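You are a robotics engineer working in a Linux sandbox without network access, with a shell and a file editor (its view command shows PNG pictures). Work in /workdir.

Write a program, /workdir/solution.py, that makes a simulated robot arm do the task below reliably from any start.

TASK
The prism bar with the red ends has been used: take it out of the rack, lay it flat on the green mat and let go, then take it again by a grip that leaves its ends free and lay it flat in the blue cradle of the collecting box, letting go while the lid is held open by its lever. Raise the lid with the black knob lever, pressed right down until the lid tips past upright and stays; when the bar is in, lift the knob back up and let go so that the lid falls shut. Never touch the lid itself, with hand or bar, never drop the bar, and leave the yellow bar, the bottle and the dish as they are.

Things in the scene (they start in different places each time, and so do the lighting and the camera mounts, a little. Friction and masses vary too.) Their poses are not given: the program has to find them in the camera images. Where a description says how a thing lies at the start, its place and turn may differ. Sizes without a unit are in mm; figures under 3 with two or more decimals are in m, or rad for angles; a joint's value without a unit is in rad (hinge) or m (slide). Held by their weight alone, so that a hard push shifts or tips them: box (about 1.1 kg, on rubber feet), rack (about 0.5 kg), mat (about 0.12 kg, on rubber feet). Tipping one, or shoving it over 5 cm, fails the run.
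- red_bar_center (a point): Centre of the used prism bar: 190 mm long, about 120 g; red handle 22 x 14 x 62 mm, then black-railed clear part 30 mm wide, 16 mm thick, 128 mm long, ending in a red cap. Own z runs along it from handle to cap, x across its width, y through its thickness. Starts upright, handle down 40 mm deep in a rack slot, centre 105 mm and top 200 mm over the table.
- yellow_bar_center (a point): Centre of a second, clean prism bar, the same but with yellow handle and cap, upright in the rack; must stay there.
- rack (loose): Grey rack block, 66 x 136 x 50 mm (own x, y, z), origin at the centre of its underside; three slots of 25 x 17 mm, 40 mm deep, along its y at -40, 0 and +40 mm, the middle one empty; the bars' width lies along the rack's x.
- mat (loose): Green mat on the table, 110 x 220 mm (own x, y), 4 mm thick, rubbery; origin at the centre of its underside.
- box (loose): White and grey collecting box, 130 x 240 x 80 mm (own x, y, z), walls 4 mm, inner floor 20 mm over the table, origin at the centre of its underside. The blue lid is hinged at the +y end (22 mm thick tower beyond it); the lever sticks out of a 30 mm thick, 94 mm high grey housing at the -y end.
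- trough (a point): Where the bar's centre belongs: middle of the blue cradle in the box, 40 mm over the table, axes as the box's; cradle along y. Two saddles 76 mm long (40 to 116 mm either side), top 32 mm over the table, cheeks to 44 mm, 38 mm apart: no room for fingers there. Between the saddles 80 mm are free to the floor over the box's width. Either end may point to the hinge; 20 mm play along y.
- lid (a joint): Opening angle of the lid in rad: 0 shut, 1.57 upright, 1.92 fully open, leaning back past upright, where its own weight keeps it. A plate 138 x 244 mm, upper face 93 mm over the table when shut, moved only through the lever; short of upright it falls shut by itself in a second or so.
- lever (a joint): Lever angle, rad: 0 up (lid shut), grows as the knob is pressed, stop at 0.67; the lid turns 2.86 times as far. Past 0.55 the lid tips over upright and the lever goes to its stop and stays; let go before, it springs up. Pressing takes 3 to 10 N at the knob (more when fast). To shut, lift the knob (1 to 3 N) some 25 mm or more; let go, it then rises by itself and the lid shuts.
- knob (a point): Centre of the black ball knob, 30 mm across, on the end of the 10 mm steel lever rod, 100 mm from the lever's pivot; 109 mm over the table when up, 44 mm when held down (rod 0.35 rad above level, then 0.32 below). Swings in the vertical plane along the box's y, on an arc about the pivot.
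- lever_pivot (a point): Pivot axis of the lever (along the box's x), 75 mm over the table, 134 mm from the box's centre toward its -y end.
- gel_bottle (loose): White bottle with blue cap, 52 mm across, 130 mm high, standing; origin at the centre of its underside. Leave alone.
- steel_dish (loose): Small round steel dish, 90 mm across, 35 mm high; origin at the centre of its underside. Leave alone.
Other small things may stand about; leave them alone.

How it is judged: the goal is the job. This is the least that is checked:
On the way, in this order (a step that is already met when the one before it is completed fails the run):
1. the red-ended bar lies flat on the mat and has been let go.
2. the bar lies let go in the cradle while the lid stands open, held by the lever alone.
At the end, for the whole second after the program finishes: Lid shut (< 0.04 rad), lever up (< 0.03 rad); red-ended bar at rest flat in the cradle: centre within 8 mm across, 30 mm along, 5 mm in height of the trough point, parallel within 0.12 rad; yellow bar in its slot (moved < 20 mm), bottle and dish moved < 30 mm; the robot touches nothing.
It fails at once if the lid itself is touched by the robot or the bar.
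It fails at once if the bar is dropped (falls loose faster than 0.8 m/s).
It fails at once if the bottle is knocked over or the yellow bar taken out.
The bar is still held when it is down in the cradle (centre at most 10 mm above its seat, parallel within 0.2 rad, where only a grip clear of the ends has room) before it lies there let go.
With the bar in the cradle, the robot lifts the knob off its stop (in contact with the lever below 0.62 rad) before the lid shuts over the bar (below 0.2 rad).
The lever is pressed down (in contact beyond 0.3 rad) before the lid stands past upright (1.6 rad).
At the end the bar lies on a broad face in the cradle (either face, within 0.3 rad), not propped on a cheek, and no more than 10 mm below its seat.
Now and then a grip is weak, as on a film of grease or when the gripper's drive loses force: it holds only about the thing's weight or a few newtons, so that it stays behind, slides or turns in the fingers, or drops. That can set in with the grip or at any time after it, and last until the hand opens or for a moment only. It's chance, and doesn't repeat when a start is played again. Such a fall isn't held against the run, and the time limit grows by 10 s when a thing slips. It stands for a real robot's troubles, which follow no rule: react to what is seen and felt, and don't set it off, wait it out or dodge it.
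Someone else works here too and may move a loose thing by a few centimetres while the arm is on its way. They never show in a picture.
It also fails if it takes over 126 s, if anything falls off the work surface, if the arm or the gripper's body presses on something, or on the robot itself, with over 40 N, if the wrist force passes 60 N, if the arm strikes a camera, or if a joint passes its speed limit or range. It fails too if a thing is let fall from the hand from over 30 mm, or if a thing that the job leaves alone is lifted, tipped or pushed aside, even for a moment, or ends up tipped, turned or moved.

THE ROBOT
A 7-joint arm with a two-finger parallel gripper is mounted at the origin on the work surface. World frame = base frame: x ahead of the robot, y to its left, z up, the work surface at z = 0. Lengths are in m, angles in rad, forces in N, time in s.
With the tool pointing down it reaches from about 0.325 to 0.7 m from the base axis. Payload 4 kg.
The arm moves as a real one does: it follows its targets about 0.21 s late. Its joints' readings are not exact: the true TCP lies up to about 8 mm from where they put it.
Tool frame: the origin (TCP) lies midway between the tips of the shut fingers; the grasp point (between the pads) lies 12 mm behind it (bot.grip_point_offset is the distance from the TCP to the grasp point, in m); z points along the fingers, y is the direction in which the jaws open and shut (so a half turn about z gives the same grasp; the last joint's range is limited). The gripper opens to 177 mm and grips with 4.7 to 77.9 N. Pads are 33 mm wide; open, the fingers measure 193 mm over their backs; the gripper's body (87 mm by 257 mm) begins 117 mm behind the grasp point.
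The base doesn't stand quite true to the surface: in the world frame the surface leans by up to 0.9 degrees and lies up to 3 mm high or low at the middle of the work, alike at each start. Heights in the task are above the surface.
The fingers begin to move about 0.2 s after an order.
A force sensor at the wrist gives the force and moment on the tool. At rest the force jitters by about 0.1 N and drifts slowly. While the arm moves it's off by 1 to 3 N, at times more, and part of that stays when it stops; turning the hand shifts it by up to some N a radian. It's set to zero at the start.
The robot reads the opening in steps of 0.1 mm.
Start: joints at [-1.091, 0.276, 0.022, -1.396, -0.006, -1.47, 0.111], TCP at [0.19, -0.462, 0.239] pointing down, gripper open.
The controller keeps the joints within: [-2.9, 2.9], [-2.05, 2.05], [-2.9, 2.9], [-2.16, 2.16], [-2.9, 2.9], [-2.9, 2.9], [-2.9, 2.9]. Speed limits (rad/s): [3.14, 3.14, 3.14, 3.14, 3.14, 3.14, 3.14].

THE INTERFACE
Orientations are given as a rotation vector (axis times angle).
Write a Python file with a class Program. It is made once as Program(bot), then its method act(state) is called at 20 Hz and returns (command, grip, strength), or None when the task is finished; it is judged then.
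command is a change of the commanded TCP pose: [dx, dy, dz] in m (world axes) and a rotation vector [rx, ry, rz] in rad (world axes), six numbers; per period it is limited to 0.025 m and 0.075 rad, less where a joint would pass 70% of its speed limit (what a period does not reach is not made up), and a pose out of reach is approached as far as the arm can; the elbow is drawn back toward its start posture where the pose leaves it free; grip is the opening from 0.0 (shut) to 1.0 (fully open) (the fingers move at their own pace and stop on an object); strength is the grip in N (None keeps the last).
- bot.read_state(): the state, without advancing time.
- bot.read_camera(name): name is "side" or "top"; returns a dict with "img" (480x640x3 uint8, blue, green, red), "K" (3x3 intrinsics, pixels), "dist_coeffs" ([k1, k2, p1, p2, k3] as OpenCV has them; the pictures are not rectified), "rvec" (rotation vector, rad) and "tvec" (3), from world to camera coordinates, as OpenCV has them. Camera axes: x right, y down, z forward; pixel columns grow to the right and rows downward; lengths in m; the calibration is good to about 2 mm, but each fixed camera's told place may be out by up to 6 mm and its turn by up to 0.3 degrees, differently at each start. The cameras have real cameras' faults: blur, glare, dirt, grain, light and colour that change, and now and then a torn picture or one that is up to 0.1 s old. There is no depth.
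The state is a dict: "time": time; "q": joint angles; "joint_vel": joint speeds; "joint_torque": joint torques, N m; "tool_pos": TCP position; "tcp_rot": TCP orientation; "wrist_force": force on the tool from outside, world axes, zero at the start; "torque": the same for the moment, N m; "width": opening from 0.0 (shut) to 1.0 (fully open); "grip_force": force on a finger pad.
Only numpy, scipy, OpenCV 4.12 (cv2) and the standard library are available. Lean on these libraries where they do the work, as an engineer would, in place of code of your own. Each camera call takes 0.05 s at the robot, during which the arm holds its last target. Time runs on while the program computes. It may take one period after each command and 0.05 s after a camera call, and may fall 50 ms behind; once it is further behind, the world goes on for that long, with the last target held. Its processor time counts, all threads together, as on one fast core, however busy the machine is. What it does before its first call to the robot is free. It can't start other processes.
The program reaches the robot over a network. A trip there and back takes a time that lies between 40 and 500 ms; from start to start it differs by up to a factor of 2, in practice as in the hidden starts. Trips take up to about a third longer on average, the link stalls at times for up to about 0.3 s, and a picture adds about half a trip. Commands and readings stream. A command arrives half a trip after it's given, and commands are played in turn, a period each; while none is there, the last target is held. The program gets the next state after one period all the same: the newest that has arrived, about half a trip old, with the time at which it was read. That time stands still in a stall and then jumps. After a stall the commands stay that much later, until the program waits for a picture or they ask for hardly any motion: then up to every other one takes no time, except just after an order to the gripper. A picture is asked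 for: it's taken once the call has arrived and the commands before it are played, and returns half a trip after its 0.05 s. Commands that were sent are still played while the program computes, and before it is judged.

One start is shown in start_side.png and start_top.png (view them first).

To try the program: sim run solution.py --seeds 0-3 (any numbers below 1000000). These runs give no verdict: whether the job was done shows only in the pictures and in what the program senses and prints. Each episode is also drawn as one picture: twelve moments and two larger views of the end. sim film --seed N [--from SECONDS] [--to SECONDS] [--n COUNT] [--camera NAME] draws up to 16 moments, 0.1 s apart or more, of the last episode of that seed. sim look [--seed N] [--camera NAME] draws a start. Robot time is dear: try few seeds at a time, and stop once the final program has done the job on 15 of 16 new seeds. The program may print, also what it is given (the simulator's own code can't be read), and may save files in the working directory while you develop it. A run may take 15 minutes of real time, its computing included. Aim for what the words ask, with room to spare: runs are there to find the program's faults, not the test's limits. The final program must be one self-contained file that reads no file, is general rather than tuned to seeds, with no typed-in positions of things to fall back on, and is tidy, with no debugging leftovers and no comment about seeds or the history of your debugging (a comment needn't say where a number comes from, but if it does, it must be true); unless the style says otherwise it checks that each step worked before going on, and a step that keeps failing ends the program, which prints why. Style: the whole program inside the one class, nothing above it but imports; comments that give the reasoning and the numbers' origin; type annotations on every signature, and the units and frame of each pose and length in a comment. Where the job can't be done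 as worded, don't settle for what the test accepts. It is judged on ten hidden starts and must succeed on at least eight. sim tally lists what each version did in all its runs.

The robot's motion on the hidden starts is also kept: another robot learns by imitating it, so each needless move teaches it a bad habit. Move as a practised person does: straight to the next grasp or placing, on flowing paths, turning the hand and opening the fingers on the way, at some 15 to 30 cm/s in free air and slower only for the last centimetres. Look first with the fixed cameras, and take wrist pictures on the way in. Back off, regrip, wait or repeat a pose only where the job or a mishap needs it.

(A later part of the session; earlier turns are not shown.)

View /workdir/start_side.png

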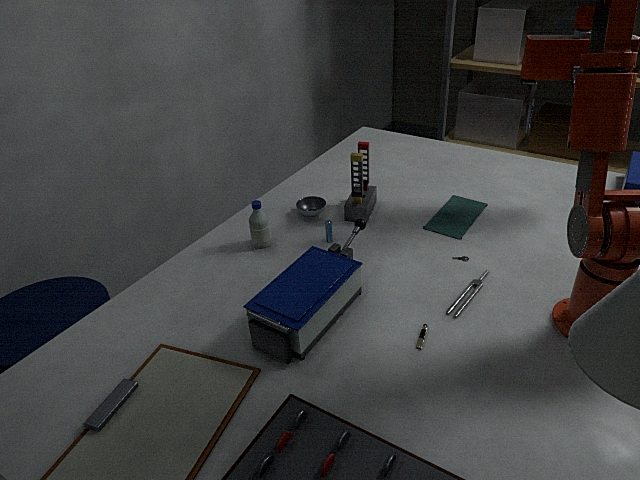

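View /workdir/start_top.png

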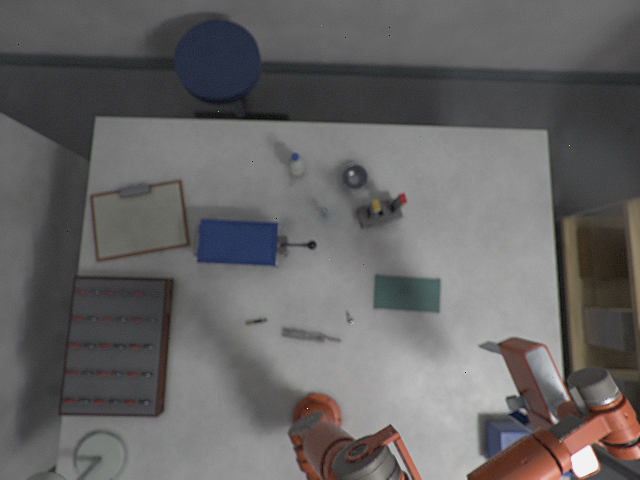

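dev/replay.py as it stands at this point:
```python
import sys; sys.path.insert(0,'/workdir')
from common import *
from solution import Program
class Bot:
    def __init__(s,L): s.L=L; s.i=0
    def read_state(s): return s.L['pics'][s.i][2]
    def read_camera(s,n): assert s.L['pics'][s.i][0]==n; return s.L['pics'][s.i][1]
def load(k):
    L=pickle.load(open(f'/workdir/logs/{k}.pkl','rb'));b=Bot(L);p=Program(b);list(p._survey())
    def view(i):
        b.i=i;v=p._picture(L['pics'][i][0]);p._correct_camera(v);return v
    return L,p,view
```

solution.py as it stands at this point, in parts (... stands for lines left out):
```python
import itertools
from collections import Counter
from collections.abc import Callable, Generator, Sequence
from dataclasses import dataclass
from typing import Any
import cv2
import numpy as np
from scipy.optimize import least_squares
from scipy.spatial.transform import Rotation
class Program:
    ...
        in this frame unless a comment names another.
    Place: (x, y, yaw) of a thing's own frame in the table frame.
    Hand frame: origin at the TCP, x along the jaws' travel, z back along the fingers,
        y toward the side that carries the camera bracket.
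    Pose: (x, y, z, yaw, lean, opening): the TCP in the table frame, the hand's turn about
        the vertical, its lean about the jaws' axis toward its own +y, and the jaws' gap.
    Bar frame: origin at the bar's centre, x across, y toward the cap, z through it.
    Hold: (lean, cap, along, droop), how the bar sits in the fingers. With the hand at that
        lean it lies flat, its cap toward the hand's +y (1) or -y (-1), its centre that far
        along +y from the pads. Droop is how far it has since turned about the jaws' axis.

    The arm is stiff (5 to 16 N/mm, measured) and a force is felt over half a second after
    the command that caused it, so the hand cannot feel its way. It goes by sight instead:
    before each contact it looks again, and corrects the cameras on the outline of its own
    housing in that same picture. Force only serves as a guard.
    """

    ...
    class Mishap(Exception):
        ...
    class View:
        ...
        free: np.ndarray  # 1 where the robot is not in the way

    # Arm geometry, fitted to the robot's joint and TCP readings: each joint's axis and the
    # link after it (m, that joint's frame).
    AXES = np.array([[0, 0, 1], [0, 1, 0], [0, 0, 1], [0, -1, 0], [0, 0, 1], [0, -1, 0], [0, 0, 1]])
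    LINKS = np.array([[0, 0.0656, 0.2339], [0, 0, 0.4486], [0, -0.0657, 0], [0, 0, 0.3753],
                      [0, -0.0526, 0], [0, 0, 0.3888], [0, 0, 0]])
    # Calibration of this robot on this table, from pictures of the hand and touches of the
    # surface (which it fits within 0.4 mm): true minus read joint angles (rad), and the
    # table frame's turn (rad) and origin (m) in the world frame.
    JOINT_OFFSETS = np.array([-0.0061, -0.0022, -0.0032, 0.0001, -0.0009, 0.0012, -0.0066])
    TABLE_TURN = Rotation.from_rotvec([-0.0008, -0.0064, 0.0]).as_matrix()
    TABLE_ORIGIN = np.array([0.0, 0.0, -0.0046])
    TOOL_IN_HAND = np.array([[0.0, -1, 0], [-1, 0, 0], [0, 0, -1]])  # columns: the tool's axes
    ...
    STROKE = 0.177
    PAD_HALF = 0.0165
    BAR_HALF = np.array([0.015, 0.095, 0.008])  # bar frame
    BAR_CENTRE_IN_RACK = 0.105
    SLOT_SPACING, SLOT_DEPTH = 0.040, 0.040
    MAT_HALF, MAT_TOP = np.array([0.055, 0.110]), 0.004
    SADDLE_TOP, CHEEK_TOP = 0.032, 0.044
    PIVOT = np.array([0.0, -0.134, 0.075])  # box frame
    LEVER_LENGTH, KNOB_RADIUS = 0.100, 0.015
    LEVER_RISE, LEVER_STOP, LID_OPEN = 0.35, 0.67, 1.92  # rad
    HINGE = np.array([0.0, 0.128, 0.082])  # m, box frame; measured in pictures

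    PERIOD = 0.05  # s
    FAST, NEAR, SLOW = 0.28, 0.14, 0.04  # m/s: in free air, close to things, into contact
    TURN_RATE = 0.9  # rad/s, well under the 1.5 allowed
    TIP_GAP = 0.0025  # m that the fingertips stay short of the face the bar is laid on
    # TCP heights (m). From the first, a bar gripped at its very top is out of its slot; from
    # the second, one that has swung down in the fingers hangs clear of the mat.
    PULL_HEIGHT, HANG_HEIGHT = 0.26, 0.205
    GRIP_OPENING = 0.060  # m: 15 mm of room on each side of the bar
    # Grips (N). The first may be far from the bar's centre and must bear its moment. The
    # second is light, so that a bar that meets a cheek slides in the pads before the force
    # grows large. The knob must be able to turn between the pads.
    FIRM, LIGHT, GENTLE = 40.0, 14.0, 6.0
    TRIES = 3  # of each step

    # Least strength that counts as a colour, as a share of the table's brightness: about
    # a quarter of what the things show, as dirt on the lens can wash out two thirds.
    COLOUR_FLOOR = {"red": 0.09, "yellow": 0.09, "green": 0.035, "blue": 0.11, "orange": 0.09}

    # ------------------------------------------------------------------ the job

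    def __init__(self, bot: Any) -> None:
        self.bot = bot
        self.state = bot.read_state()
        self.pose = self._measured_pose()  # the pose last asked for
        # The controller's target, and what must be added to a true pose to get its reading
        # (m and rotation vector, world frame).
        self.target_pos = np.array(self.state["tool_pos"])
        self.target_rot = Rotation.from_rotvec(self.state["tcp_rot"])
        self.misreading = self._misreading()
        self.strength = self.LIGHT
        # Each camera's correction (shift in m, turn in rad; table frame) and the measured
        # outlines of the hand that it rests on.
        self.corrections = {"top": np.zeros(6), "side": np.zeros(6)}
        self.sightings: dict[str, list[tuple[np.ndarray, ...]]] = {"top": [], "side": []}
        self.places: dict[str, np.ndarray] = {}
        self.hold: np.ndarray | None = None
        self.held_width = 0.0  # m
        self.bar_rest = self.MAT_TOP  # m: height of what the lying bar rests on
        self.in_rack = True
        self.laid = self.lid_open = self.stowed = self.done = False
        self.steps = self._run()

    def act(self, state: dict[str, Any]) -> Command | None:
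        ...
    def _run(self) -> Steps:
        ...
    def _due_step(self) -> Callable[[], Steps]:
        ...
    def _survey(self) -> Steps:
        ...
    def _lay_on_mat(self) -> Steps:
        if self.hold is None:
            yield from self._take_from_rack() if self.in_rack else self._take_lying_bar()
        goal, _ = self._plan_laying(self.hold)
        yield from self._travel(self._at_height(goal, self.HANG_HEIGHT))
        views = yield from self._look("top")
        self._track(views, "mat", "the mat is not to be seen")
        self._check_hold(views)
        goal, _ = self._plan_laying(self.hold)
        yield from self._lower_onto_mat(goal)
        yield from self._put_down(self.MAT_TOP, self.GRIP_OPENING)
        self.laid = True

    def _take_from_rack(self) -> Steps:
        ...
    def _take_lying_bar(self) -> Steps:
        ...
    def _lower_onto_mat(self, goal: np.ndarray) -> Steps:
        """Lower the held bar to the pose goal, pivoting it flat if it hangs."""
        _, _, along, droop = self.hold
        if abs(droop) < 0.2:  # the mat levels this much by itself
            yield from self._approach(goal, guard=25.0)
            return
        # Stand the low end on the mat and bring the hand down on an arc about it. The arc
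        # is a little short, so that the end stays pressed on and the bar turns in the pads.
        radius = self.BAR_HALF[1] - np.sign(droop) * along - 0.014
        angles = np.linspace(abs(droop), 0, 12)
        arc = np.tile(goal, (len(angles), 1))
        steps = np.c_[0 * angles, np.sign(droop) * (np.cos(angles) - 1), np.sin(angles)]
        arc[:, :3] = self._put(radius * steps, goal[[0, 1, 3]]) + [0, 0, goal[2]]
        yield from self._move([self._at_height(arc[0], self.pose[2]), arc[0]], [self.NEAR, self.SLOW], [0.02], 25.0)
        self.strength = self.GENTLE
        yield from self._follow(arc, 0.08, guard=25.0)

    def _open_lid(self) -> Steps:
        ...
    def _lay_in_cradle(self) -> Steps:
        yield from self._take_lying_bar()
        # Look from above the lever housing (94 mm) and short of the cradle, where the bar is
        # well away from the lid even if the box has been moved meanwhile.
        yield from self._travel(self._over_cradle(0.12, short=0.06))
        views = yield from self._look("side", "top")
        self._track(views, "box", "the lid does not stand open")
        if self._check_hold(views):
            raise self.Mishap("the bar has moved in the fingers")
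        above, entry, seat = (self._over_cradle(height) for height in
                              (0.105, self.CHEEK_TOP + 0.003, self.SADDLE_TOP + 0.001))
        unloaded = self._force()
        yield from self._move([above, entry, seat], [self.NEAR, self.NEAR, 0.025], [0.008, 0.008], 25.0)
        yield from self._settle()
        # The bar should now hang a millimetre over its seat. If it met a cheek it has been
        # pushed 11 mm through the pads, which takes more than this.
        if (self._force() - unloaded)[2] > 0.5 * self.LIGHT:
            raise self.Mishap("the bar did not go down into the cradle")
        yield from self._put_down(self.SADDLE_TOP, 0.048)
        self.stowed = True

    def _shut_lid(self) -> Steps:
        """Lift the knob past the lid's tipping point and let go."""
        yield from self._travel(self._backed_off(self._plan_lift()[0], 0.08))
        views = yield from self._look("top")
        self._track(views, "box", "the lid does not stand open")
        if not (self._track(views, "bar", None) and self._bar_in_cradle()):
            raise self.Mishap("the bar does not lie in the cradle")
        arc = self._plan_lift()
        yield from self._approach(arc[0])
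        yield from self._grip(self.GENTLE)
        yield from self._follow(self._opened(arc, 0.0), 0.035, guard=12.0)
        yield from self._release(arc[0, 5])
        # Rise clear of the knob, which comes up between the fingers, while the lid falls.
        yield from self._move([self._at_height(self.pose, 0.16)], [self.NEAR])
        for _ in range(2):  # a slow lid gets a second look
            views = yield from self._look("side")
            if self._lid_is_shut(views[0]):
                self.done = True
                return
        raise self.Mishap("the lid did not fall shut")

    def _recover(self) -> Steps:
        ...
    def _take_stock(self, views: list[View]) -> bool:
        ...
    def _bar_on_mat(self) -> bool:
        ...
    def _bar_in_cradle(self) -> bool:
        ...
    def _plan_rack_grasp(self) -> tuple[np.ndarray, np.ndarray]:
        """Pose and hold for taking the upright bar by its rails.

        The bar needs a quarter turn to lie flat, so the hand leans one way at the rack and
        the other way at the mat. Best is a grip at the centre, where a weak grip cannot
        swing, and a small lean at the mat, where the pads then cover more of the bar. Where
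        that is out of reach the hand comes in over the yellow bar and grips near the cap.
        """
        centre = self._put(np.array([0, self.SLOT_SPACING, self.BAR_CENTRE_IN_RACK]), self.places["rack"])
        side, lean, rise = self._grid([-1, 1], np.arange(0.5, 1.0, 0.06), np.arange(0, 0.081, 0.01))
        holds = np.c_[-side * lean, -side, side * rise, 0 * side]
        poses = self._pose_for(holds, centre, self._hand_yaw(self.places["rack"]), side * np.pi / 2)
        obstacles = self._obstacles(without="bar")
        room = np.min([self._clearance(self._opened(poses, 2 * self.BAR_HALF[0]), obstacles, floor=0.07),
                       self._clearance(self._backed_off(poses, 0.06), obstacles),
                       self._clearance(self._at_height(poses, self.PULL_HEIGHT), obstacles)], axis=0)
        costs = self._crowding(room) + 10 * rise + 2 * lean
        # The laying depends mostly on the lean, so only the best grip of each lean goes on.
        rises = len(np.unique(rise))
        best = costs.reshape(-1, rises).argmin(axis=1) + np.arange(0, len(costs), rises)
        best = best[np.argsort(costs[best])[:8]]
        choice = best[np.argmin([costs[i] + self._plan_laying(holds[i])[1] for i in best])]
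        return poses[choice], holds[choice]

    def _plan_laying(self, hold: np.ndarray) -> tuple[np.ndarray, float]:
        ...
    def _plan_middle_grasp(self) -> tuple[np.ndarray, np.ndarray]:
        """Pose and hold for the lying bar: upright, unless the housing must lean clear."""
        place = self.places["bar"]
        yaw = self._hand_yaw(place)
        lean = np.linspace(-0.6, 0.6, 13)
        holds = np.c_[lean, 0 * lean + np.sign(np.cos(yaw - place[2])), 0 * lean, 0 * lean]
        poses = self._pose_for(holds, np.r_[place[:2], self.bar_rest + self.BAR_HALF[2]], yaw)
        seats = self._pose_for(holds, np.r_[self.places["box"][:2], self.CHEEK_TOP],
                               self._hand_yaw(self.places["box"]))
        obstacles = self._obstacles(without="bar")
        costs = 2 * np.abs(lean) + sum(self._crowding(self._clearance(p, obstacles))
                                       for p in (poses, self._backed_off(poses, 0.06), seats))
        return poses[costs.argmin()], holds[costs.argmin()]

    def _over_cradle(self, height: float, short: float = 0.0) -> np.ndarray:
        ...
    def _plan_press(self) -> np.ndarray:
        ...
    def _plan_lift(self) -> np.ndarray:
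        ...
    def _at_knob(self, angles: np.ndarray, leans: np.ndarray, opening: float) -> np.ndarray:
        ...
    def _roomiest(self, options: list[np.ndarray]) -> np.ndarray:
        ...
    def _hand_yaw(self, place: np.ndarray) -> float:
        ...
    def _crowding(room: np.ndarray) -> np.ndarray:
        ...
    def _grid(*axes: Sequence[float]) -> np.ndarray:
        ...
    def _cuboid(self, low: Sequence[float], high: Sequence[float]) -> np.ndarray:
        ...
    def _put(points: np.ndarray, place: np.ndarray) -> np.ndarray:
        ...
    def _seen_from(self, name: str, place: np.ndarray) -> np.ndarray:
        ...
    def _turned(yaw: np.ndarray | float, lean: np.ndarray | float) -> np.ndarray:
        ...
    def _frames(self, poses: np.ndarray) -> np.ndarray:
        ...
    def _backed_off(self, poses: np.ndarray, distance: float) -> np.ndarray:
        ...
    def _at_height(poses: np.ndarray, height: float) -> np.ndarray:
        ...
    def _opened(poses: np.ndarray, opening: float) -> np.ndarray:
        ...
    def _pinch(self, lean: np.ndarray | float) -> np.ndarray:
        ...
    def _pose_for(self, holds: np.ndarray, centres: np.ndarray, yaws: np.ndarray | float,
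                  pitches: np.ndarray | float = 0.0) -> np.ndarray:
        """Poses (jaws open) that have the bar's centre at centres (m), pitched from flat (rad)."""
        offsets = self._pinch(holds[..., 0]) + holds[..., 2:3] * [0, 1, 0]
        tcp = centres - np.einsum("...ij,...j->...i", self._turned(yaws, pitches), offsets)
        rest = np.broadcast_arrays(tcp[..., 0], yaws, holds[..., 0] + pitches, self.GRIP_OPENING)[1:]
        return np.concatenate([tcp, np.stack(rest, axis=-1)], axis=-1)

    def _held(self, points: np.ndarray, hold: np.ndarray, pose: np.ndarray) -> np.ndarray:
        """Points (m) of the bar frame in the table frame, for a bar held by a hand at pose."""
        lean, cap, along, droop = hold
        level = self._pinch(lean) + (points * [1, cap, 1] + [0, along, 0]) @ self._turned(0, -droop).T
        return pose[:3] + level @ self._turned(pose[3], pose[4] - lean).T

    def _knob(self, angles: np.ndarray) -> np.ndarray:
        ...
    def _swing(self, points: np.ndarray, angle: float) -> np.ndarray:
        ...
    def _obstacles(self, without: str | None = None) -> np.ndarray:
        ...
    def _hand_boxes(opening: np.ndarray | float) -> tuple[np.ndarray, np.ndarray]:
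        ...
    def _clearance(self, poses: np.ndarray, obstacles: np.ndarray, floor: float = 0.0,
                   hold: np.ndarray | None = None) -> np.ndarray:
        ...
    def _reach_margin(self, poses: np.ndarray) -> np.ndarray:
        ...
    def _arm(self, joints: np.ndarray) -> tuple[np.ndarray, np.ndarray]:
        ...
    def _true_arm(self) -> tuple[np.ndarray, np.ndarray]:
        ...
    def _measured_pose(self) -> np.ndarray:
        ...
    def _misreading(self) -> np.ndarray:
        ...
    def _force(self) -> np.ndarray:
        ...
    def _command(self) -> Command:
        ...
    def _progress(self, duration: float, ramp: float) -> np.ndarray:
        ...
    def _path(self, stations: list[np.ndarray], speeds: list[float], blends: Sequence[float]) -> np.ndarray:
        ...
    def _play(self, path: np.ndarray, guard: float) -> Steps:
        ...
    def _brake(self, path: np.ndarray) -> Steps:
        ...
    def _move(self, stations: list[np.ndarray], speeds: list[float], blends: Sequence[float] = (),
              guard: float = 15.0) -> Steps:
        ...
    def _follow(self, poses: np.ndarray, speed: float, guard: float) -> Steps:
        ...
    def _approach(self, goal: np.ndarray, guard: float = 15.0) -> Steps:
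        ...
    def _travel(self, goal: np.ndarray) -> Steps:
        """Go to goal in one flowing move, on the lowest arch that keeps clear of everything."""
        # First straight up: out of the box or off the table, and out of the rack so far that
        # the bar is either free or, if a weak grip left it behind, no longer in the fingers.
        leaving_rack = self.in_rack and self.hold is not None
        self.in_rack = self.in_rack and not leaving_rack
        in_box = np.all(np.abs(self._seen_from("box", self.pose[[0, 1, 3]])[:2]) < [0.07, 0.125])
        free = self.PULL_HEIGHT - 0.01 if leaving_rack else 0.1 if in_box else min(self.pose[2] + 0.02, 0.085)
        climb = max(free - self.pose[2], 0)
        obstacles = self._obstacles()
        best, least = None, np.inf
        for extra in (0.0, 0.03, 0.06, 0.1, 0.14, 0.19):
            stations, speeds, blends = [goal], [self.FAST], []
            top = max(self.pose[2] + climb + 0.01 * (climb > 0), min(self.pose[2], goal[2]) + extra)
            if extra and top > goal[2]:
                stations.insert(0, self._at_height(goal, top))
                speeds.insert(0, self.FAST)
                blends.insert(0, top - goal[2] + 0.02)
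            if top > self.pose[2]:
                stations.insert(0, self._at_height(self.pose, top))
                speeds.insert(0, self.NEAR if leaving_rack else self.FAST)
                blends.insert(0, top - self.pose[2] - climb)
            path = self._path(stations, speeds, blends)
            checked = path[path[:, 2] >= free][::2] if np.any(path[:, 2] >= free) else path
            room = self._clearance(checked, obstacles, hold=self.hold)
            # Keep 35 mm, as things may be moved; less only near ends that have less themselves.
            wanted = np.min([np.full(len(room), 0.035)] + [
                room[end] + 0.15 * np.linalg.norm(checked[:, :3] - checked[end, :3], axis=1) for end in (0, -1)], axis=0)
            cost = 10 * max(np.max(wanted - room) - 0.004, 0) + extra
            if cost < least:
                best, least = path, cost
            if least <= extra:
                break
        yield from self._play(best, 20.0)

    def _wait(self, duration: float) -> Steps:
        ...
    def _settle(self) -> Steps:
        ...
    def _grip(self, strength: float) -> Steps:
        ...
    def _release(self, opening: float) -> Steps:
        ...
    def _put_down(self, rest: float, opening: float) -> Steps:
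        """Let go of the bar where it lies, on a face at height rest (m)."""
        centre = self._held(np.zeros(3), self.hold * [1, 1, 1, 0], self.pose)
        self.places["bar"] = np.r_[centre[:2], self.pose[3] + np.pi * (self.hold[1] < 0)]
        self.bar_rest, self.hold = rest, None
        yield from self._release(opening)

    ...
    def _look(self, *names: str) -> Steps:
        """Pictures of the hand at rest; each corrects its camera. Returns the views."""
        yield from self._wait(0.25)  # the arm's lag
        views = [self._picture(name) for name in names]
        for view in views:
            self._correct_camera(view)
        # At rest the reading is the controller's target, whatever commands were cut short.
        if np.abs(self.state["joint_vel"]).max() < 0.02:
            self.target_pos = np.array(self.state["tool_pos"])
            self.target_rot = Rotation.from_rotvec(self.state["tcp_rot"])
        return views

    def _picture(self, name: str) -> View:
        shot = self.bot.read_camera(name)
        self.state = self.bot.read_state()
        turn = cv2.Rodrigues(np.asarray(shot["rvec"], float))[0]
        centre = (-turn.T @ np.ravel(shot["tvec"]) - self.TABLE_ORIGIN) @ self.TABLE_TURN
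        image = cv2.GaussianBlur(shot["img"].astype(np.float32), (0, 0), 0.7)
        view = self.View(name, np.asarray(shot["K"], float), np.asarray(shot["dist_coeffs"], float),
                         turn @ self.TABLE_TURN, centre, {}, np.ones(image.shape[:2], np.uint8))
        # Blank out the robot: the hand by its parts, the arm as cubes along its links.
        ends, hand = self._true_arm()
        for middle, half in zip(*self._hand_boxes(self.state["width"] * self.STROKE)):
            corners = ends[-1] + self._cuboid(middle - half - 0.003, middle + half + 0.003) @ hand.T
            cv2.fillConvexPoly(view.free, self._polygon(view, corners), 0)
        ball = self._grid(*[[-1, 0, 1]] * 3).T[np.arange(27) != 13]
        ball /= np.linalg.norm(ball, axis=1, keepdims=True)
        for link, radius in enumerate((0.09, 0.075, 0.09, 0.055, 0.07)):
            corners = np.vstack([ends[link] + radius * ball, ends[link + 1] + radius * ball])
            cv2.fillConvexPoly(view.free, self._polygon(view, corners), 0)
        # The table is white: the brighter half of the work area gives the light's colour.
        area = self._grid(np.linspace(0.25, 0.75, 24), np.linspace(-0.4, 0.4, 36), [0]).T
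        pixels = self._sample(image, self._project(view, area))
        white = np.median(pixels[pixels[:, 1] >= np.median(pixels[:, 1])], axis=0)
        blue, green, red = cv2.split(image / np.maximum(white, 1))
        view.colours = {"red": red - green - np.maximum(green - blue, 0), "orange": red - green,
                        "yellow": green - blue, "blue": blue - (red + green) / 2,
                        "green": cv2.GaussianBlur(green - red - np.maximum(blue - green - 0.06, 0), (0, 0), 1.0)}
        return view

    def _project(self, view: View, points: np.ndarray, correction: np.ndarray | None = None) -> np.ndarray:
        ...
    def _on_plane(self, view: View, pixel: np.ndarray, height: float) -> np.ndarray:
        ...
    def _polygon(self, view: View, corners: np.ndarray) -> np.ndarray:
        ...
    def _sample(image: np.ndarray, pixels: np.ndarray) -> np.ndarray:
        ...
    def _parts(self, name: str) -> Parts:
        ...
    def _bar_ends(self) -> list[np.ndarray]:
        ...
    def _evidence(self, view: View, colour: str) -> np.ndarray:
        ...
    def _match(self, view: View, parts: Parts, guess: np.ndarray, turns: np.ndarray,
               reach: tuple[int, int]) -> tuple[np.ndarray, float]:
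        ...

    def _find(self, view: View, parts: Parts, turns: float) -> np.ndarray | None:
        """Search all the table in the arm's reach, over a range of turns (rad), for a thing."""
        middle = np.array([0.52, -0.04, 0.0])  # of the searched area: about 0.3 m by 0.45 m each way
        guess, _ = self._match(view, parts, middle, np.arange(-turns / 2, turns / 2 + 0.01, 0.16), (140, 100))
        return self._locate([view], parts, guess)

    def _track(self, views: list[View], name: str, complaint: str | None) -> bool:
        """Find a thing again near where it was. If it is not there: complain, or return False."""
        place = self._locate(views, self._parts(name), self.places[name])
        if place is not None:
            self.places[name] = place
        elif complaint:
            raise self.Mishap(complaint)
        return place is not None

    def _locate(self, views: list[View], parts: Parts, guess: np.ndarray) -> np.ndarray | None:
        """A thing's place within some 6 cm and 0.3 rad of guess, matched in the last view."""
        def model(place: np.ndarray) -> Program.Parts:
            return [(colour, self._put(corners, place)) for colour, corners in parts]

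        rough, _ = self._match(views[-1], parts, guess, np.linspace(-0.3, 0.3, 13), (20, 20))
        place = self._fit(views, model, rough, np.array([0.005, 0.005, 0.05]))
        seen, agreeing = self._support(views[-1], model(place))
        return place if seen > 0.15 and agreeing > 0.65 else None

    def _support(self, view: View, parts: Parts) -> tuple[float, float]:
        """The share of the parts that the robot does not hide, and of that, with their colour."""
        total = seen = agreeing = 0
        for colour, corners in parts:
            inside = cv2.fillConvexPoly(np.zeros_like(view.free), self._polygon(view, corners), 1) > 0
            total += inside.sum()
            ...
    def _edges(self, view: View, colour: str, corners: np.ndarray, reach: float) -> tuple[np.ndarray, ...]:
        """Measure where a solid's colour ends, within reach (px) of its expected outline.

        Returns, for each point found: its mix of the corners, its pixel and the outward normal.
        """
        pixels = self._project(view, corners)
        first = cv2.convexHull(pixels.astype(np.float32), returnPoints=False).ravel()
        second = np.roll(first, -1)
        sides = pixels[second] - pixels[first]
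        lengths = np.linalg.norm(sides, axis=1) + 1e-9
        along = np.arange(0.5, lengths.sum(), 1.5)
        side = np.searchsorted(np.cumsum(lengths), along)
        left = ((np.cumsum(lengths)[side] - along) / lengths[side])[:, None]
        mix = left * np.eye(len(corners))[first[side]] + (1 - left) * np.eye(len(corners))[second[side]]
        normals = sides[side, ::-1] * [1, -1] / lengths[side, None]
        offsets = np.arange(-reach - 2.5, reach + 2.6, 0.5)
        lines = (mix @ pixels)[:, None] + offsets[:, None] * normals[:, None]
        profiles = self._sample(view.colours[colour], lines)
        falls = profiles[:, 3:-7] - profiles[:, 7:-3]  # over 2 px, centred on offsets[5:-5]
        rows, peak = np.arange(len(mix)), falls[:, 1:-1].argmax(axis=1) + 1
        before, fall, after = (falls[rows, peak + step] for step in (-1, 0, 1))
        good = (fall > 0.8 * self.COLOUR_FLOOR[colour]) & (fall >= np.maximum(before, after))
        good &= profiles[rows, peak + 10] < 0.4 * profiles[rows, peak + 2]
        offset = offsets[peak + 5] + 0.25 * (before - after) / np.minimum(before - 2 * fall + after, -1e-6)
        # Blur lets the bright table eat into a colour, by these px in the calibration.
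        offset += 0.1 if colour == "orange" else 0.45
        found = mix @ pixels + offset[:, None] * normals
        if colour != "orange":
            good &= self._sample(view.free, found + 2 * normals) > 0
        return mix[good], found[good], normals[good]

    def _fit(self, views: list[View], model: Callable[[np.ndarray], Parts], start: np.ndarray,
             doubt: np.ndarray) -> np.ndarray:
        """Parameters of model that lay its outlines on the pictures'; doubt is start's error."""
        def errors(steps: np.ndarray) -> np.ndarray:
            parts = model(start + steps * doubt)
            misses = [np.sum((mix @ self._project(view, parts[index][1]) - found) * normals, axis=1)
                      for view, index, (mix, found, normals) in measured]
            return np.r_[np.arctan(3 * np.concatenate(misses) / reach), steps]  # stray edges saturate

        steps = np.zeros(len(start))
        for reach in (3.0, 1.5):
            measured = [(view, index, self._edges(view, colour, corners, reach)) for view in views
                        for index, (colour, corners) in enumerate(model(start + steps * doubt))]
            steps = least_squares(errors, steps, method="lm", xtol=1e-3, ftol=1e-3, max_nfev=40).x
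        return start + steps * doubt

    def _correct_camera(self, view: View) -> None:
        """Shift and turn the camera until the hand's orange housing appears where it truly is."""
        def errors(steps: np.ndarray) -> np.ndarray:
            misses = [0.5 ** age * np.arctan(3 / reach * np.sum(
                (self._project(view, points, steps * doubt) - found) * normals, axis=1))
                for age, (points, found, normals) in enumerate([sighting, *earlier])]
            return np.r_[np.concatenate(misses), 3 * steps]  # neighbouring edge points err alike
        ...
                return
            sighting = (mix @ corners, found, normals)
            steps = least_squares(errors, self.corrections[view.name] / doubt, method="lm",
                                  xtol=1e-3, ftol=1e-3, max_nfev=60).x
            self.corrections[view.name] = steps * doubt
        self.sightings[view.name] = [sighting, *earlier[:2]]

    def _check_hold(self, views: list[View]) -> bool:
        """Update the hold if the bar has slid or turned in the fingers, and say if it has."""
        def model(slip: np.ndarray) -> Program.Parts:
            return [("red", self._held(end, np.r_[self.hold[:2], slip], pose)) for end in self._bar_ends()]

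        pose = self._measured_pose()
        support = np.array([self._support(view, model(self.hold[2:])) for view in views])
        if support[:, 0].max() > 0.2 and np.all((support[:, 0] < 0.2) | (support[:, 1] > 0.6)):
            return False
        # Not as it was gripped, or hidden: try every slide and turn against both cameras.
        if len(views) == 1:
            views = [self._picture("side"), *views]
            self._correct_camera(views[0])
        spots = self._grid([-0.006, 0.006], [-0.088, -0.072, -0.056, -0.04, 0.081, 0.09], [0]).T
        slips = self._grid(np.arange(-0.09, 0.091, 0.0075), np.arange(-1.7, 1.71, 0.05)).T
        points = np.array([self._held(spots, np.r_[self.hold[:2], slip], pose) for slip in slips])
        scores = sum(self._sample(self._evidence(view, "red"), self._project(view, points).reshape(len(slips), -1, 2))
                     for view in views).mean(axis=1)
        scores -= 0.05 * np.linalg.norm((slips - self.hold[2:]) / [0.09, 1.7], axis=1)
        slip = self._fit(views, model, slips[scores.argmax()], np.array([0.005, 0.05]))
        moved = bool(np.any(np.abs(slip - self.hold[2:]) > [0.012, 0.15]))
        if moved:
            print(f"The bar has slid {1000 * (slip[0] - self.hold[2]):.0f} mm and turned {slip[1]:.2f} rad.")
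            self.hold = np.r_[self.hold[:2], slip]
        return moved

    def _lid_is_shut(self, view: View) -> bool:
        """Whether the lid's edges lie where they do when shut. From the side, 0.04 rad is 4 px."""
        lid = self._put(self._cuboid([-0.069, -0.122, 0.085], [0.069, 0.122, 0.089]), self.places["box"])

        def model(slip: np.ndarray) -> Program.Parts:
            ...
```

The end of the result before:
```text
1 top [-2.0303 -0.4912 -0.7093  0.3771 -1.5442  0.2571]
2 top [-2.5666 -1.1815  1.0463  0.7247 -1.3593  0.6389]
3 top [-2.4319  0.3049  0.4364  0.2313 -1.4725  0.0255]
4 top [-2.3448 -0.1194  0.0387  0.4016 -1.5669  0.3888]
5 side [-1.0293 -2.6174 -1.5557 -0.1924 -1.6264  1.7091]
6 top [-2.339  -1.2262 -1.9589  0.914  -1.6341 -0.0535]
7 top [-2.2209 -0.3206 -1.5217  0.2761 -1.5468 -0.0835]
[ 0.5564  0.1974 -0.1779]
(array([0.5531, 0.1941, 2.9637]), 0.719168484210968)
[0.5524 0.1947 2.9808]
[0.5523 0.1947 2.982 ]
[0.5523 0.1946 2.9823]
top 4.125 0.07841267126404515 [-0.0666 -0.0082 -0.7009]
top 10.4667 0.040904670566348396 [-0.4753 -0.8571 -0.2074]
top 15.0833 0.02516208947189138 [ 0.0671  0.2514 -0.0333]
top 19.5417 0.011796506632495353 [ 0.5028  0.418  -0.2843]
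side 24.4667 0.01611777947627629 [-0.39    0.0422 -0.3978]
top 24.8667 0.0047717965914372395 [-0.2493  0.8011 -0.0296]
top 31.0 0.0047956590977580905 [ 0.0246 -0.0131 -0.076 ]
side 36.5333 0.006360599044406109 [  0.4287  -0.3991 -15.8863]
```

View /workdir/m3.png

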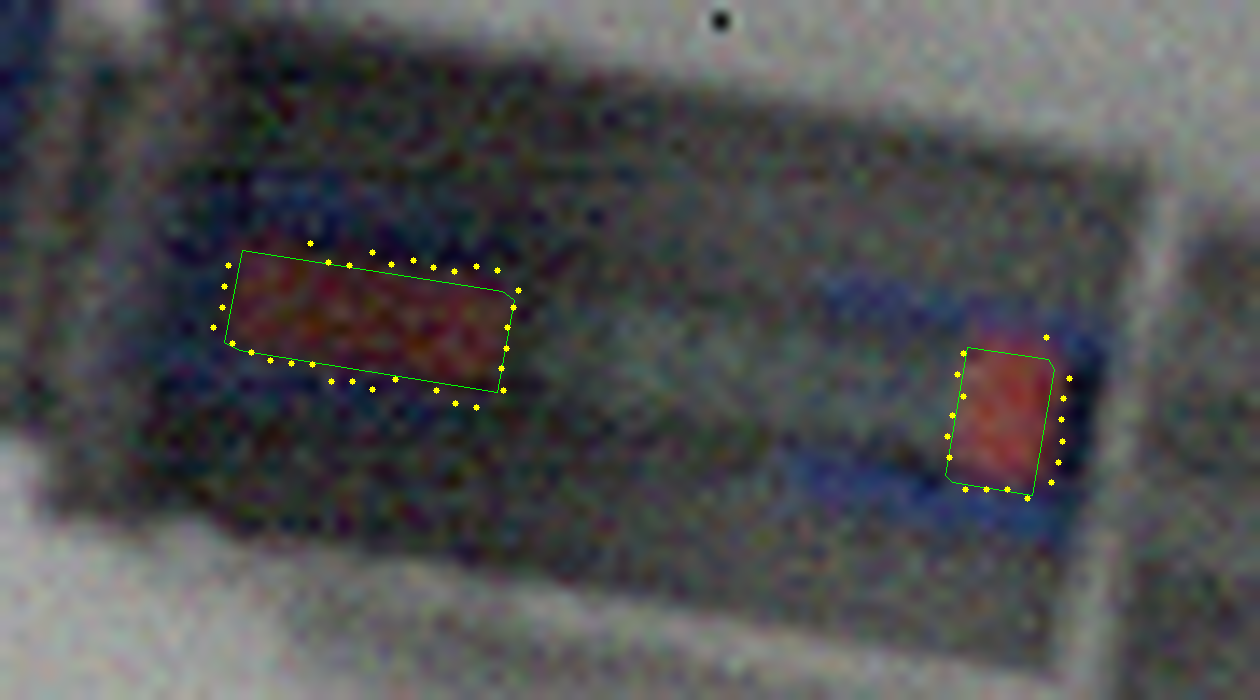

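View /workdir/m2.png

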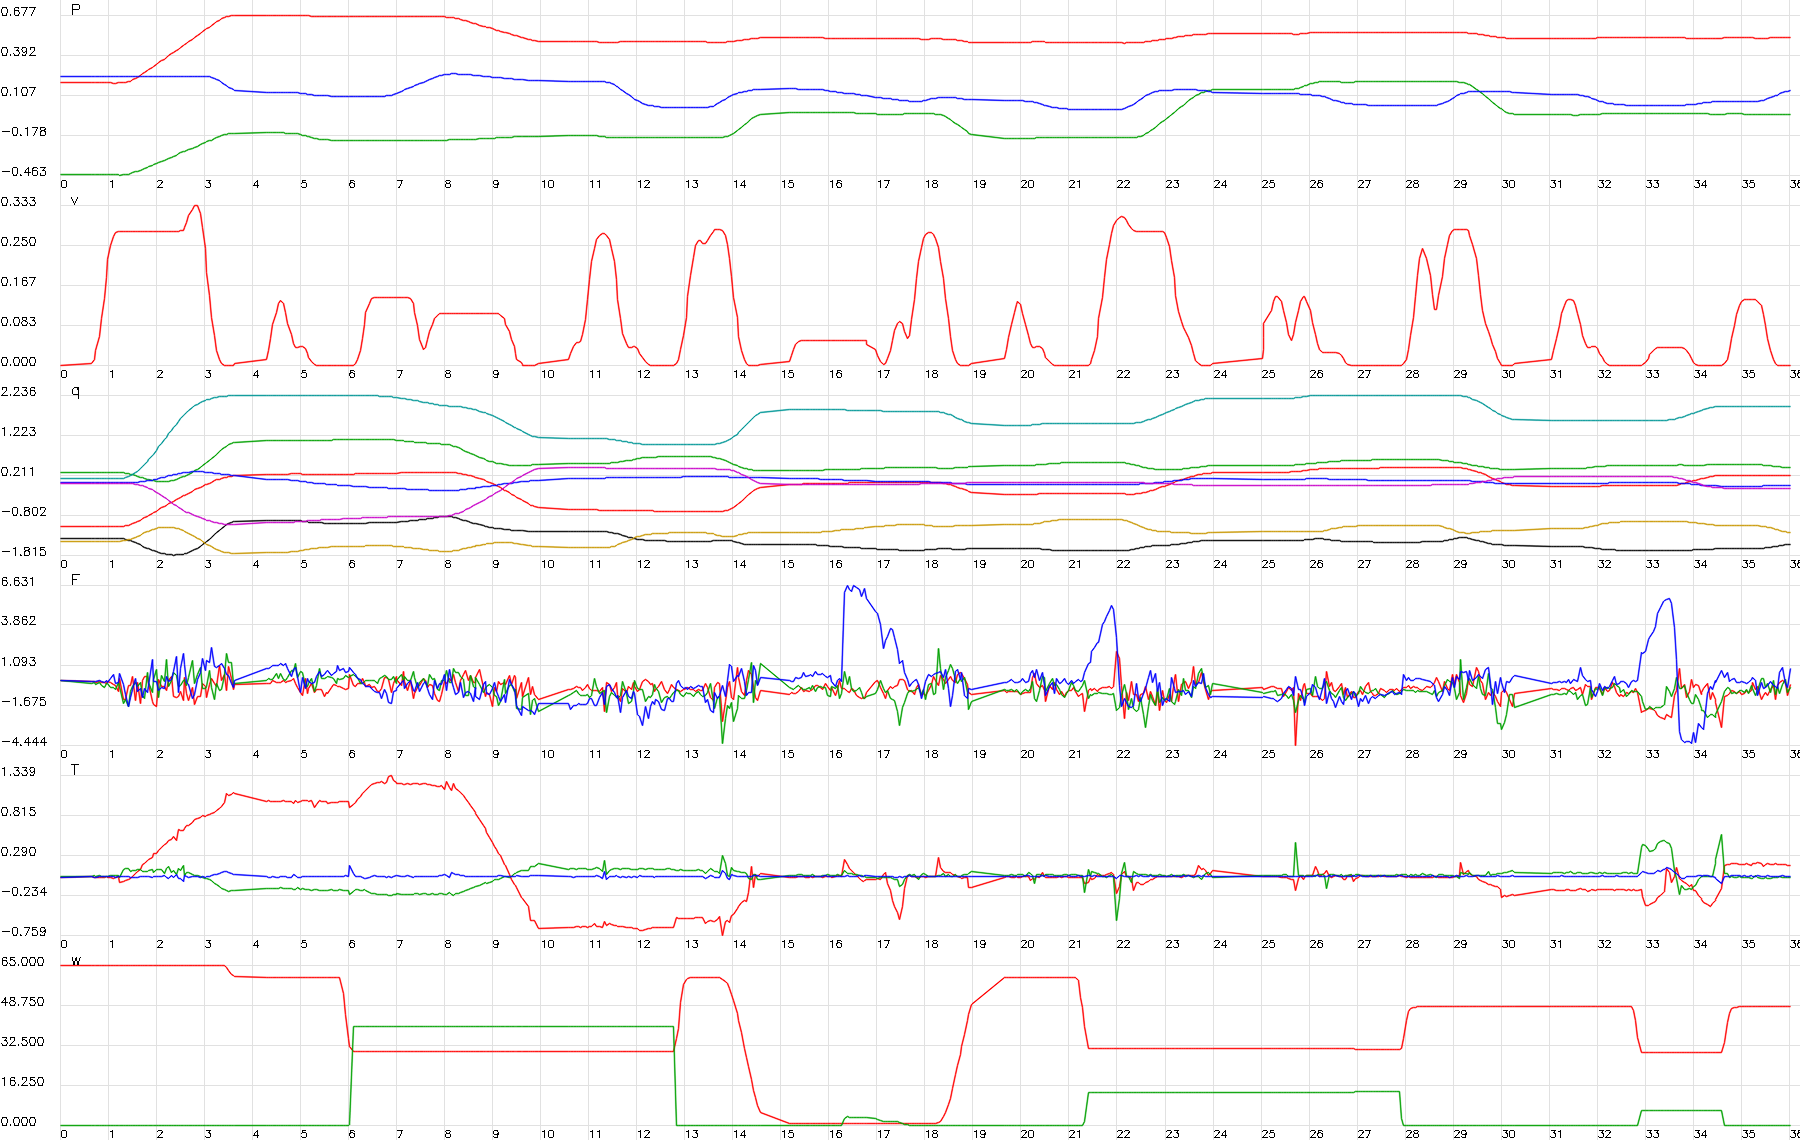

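```bash
cd /workdir; cat > dev/ed.py <<'E'
class Ed:
    def __init__(s): s.s=open('/workdir/solution.py').read()
    def r(s,a,b):
        assert s.s.count(a)==1,(s.s.count(a),a); s.s=s.s.replace(a,b)
    def f(s,name,new):
        i=s.s.index('    def %s('%name); c=[s.s.find(k,i+10) for k in ('\n    def ','\n    @','\n    # ----')]
        j=min([k for k in c if k>0] or [len(s.s)]); s.s=s.s[:i]+new.strip('\n')+'\n'+s.s[j:]
    def w(s): open('/workdir/solution.py','w').write(s.s)
E
cd dev; python3 - <<'EOF'
from ed import Ed
e=Ed()
e.r('''    Hold: (lean, cap, along, droop), how the bar sits in the fingers. With the hand at that
        lean it lies flat, its cap toward the hand's +y (1) or -y (-1), its centre that far
        along +y from the pads. Droop is how far it has since turned about the jaws' axis.
''','''    Hold: (lean, cap, along, droop, skew), how the bar sits in the fingers. With the hand at
        that lean it lies flat, its cap toward the hand's +y (1) or -y (-1), its centre that
        far along +y from the pads. Droop is how far it has turned about the jaws' axis, skew
        how far about the vertical: the pads grip too well to square it.
''')
e.r('''        # The controller's target, and what must be added to a true pose to get its reading
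        # (m and rotation vector, world frame).
        self.target_pos = np.array(self.state["tool_pos"])
        self.target_rot = Rotation.from_rotvec(self.state["tcp_rot"])
''','''        # The controller's target, and what must be added to a true pose to get its reading
        # (m and rotation vector, world frame). The target begins at the stated start joints,
        # 4 mm from the first reading.
        ends, tool = self._arm(self.START_JOINTS)
        self.target_pos, self.target_rot = ends[-1], Rotation.from_matrix(tool)
''')
e.r('''    # Calibration of this robot''','''    START_JOINTS = np.array([-1.091, 0.276, 0.022, -1.396, -0.006, -1.47, 0.111])  # rad
    # Calibration of this robot''')
e.r('''        if np.abs(self.state["joint_vel"]).max() < 0.02:
''','''        astray = np.linalg.norm(self.state["tool_pos"] - self.target_pos) > 0.003
        if np.abs(self.state["joint_vel"]).max() < (0.1 if astray else 0.008):
''')
e.r('"blue": 0.11,','"blue": 0.06,')
e.r('"blue": blue - (red + green) / 2,','"blue": blue - green,')
e.r("TURN_RATE = 0.9 ","TURN_RATE = 1.0 ")
e.r("0.28, 0.14, 0.04","0.27, 0.16, 0.04")
e.r("_, _, along, droop = self.hold","along, droop = self.hold[2:4]")
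e.r("holds = np.c_[-side * lean, -side, side * rise, 0 * side]","holds = np.c_[-side * lean, -side, side * rise, 0 * side, 0 * side]")
e.r("holds = np.c_[lean, 0 * lean + np.sign(np.cos(yaw - place[2])), 0 * lean, 0 * lean]","holds = np.outer(lean, [1, 0, 0, 0, 0]) + [0, np.sign(np.cos(yaw - place[2])), 0, 0, 0]")
e.r('''        """Poses (jaws open) that have the bar's centre at centres (m), pitched from flat (rad)."""
''','''        """Poses (jaws open) with the bar's centre at centres (m), at yaws and pitches from flat (rad)."""
        yaws = yaws - holds[..., 4]
''')
e.r('''        lean, cap, along, droop = hold
        level = self._pinch(lean) + (points * [1, cap, 1] + [0, along, 0]) @ self._turned(0, -droop).T''','''        lean, cap, along, droop, skew = hold
        level = self._pinch(lean) + (points * [1, cap, 1] + [0, along, 0]) @ self._turned(skew, -droop).T''')
e.r('''        centre = self._held(np.zeros(3), self.hold * [1, 1, 1, 0], self.pose)
        self.places["bar"] = np.r_[centre[:2], self.pose[3] + np.pi * (self.hold[1] < 0)]''','''        centre = self._held(np.zeros(3), self.hold * [1, 1, 1, 0, 1], self.pose)
        self.places["bar"] = np.r_[centre[:2], self.pose[3] + self.hold[4] + np.pi * (self.hold[1] < 0)]''')
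e.r("[0.008, 0.008], 25.0)","[0.02, 0.008], 25.0)")
e.r('''        yield from self._follow(self._opened(arc, 0.0), 0.035, guard=12.0)''','''        # Slowly: the lid is damped, and some 4 N at the knob would lift this end of the box.
        yield from self._follow(self._opened(arc, 0.0), 0.016, guard=15.0)''')
e.r("blends.insert(0, top - self.pose[2] - climb)","blends.insert(0, top - self.pose[2] - climb + 0.015)  # the next leg sets off gently")
e.r('''        # Blank out the robot: the hand by its parts, the arm as cubes along its links.''','''        # Blank out the robot: the hand by its parts, the arm as capsules along its links.''')
e.r('''        for link, radius in enumerate((0.09, 0.075, 0.09, 0.055, 0.07)):
            corners = np.vstack([ends[link] + radius * ball, ends[link + 1] + radius * ball])''','''        motor = ends[4] + 0.3 * (ends[4] - ends[5])  # sticks out beside the wrist
        for start, end, radius in ((ends[0], ends[1], 0.09), (ends[1], ends[2], 0.075), (ends[2], ends[3], 0.09),
                                   (ends[3], ends[4], 0.048), (motor, ends[5], 0.046)):
            corners = np.vstack([start + radius * ball, end + radius * ball])''')
e.r('''        return self._locate([view], parts, guess)
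''','''        return self._locate([view], parts, guess, known=False)
''')
e.f('_track','''
    def _track(self, views: list[View], name: str, complaint: str | None) -> bool:
        """Find a thing again near where it was. If it is not there: complain, or return False."""
        place = self._locate(views, self._parts(name), self.places[name], known=True)
        if place is None and complaint and self._add_side_view(views):
            place = self._locate(views, self._parts(name), self.places[name], known=True)
        if place is not None:
            self.places[name] = place
        elif complaint:
            raise self.Mishap(complaint)
        return place is not None

    def _add_side_view(self, views: list[View]) -> bool:
        """Add a side picture to the views, for when the top one is not enough; False if they have it."""
        if any(view.name == "side" for view in views):
            return False
        views.insert(0, self._picture("side"))
        self._correct_camera(views[0])
        return True
''')
e.f('_locate','''
    def _locate(self, views: list[View], parts: Parts, guess: np.ndarray, known: bool) -> np.ndarray | None:
        """A thing's place within some 6 cm and 0.3 rad of guess, which is known if measured before."""
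        def model(place: np.ndarray) -> Program.Parts:
            return [(colour, self._put(corners, place)) for colour, corners in parts]

        for view in views[::-1]:
            start, score = self._match(view, parts, guess, np.linspace(-0.3, 0.3, 13), (20, 20))
            doubt = np.array([0.005, 0.005, 0.05])
            # If it has not moved, the earlier measurement supplies what the robot now hides.
            if known and self._match(view, parts, guess, np.zeros(1), (1, 1))[1] > 0.8 * score - 0.02:
                start, doubt = guess, np.array([0.003, 0.003, 0.008])
            place = self._fit(views, model, start, doubt)
            seen, agreeing = self._support(view, model(place))
            if seen > 0.15 and agreeing > 0.65:
                return place
        return None
''')
e.r('''        # Blur lets the bright table eat into a colour, by these px in the calibration.
        offset += 0.1 if colour == "orange" else 0.45
''','''        # Blur lets a bright background eat into a colour: by 0.1 to 0.5 px in the calibration.
        offset += 0.1 if colour == "orange" else 0.3
''')
e.f('_fit','''
    def _fit(self, views: list[View], model: Callable[[np.ndarray], Parts], start: np.ndarray,
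             doubt: np.ndarray) -> np.ndarray:
        """Parameters of model that lay its outlines on the pictures'; doubt is start's error."""
        def errors(unknowns: np.ndarray) -> np.ndarray:
            parts = model(start + unknowns[:len(start)] * doubt)
            # Blur makes each part look a little larger or smaller, as its background has it.
            misses = [np.sum((mix @ self._project(view, parts[index][1]) - found) * normals, axis=1) + 0.3 * swell
                      for (view, index, (mix, found, normals)), swell in zip(measured, unknowns[len(start):])]
            return np.r_[np.arctan(2 * np.concatenate(misses) / reach), unknowns]  # stray edges saturate

        unknowns = np.zeros(len(start) + len(views) * len(model(start)))
        for reach in (3.0, 2.0):
            measured = [(view, index, self._edges(view, colour, corners, reach)) for view in views
                        for index, (colour, corners) in enumerate(model(start + unknowns[:len(start)] * doubt))]
            unknowns = least_squares(errors, unknowns, xtol=1e-2, ftol=1e-3, max_nfev=12).x
        return start + unknowns[:len(start)] * doubt
''')
e.f('_check_hold','''
    def _check_hold(self, views: list[View]) -> bool:
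        """Measure how the bar sits in the fingers, and say if it has slid or swung in them."""
        def model(seat: np.ndarray) -> Program.Parts:
            return [("red", self._held(end, np.r_[self.hold[:2], seat], pose)) for end in self._bar_ends()]

        pose = self._measured_pose()
        support = np.array([self._support(view, model(self.hold[2:])) for view in views])
        start, doubt = self.hold[2:], np.array([0.003, 0.02, 0.03])
        if support[:, 0].max() < 0.2 or np.any((support[:, 0] > 0.2) & (support[:, 1] < 0.6)):
            # Hidden, or not as it was gripped: try every slide and swing against both cameras.
            self._add_side_view(views)
            spots = self._grid([-0.006, 0.006], [-0.088, -0.072, -0.056, -0.04, 0.081, 0.09], [0]).T
            seats = self._grid(np.arange(-0.09, 0.091, 0.0075), np.arange(-1.7, 1.71, 0.05), [start[2]]).T
            points = np.array([self._held(spots, np.r_[self.hold[:2], seat], pose) for seat in seats])
            scores = sum(self._sample(self._evidence(view, "red"), self._project(view, points).reshape(len(seats), -1, 2))
                         for view in views).mean(axis=1)
            scores -= 0.1 * np.linalg.norm((seats - start) / [0.09, 1.7, 1], axis=1)
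            start, doubt = seats[scores.argmax()], np.array([0.005, 0.05, 0.03])
        seat = self._fit(views, model, start, doubt)
        moved = bool(np.any(np.abs(seat - self.hold[2:]) > [0.012, 0.15, 0.2]))
        if moved:
            print(f"The bar has slid {1000 * (seat[0] - self.hold[2]):.0f} mm and swung {seat[1]:.2f} rad.")
        self.hold = np.r_[self.hold[:2], seat]
        return moved
''')
e.w()
EOF
export OPENBLAS_NUM_THREADS=1; python3 - <<'E'
from replay import *
import time
for k in (27958,12601):
    L,p,view=load(k);log=L['log'];t=np.array([l[0]['time'] for l in log])
    print('start target',p.target_pos)
    v=view(1);p._track([v],'rack',None);print('rack',p.places['rack'])
    v=view(2);p._track([v],'mat',None);i=np.searchsorted(t,L['pics'][2][2]['time'])
    put=[l[1] for l in log[i:] if l[1][5]>.05][0];p.places['bar']=np.r_[put[:2],put[3]+np.pi];print('put',p.places['bar'])
    v=view(3);p._track([v],'bar',None);p._track([v],'box',None);print('L3',p.places['bar'],p.places['box'])
    print('  loose',p._locate([v],p._parts('bar'),p.places['bar'],False))
    p.lid_open=True;v=view(4);print(p._track([v],'bar',None),p._track([v],'box',None),'L4',p.places['bar'],p.places['box'])
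    i=np.searchsorted(t,L['pics'][4][2]['time']);gr=[l for l in log[i:] if l[0]['grip_force']>10][5];print('grasp yaw',[l[1][3] for l in log[i:] if l[1][5]==0][0],'width',gr[0]['width']*177)
    vs=[view(5),view(6)];t0=time.process_time();print(p._track(vs,'box',None),'L5',p.places['box'],[p._support(v,[(c,p._put(x,p.places['box'])) for c,x in p._parts('box')]) for v in vs]);p.hold=np.array([0,-1,0,0,0.]);p._check_hold(vs);print(p.hold,time.process_time()-t0)
    if k==27958:
        v=view(7);p._track([v],'box',None);p.bar_rest=.032;p.places['bar']=p.places['box']+[0,0,np.pi];p._track([v],'bar',None);print(p.places['box'],p._seen_from('box',p.places['bar']),p._seen_from('box',p._locate([v],p._parts('bar'),p.places['bar'],False)))
E
```

```text
start target [ 0.1933 -0.4621  0.2363]
rack [ 0.6592 -0.2619 -0.1859]
put [ 0.4868 -0.1994  3.008 ]
L3 [ 0.4832 -0.207   2.9533] [ 0.555   0.1991 -0.1831]
  loose [ 0.4833 -0.2071  2.9524]
True True L4 [ 0.4842 -0.2049  2.9529] [ 0.5564  0.1986 -0.1809]
grasp yaw -0.2536628128953966 width 31.05182638105975
True L5 [ 0.5553  0.1947 -0.1861] [(np.float64(1.0), np.float64(0.8319746376811594)), (np.float64(0.634272997032641), np.float64(0.8654970760233918))]
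[ 0.     -1.     -0.0024  0.0045  0.0444] 0.17251749299999997
[ 0.5561  0.1981 -0.1789] [-0.0019 -0.0039  3.1483] [-0.0013 -0.0046  3.1695]
start target [ 0.1934 -0.4621  0.2363]
rack [ 0.6344 -0.3094  0.0158]
put [ 0.4876 -0.1905  2.9226]
L3 [ 0.4833 -0.197   2.9169] [0.5256 0.2089 0.031 ]
  loose [ 0.482  -0.1973  2.896 ]
True True L4 [ 0.4831 -0.1953  2.9158] [0.5276 0.2114 0.0374]
grasp yaw -0.2779349892126679 width 30.14188275084555
True L5 [0.527  0.2086 0.032 ] [(np.float64(1.0), np.float64(0.9004376367614879)), (np.float64(0.645284947610529), np.float64(0.8546534653465346))]
[ 0.     -1.     -0.0032 -0.0052  0.0052] 0.09366176500000023
```

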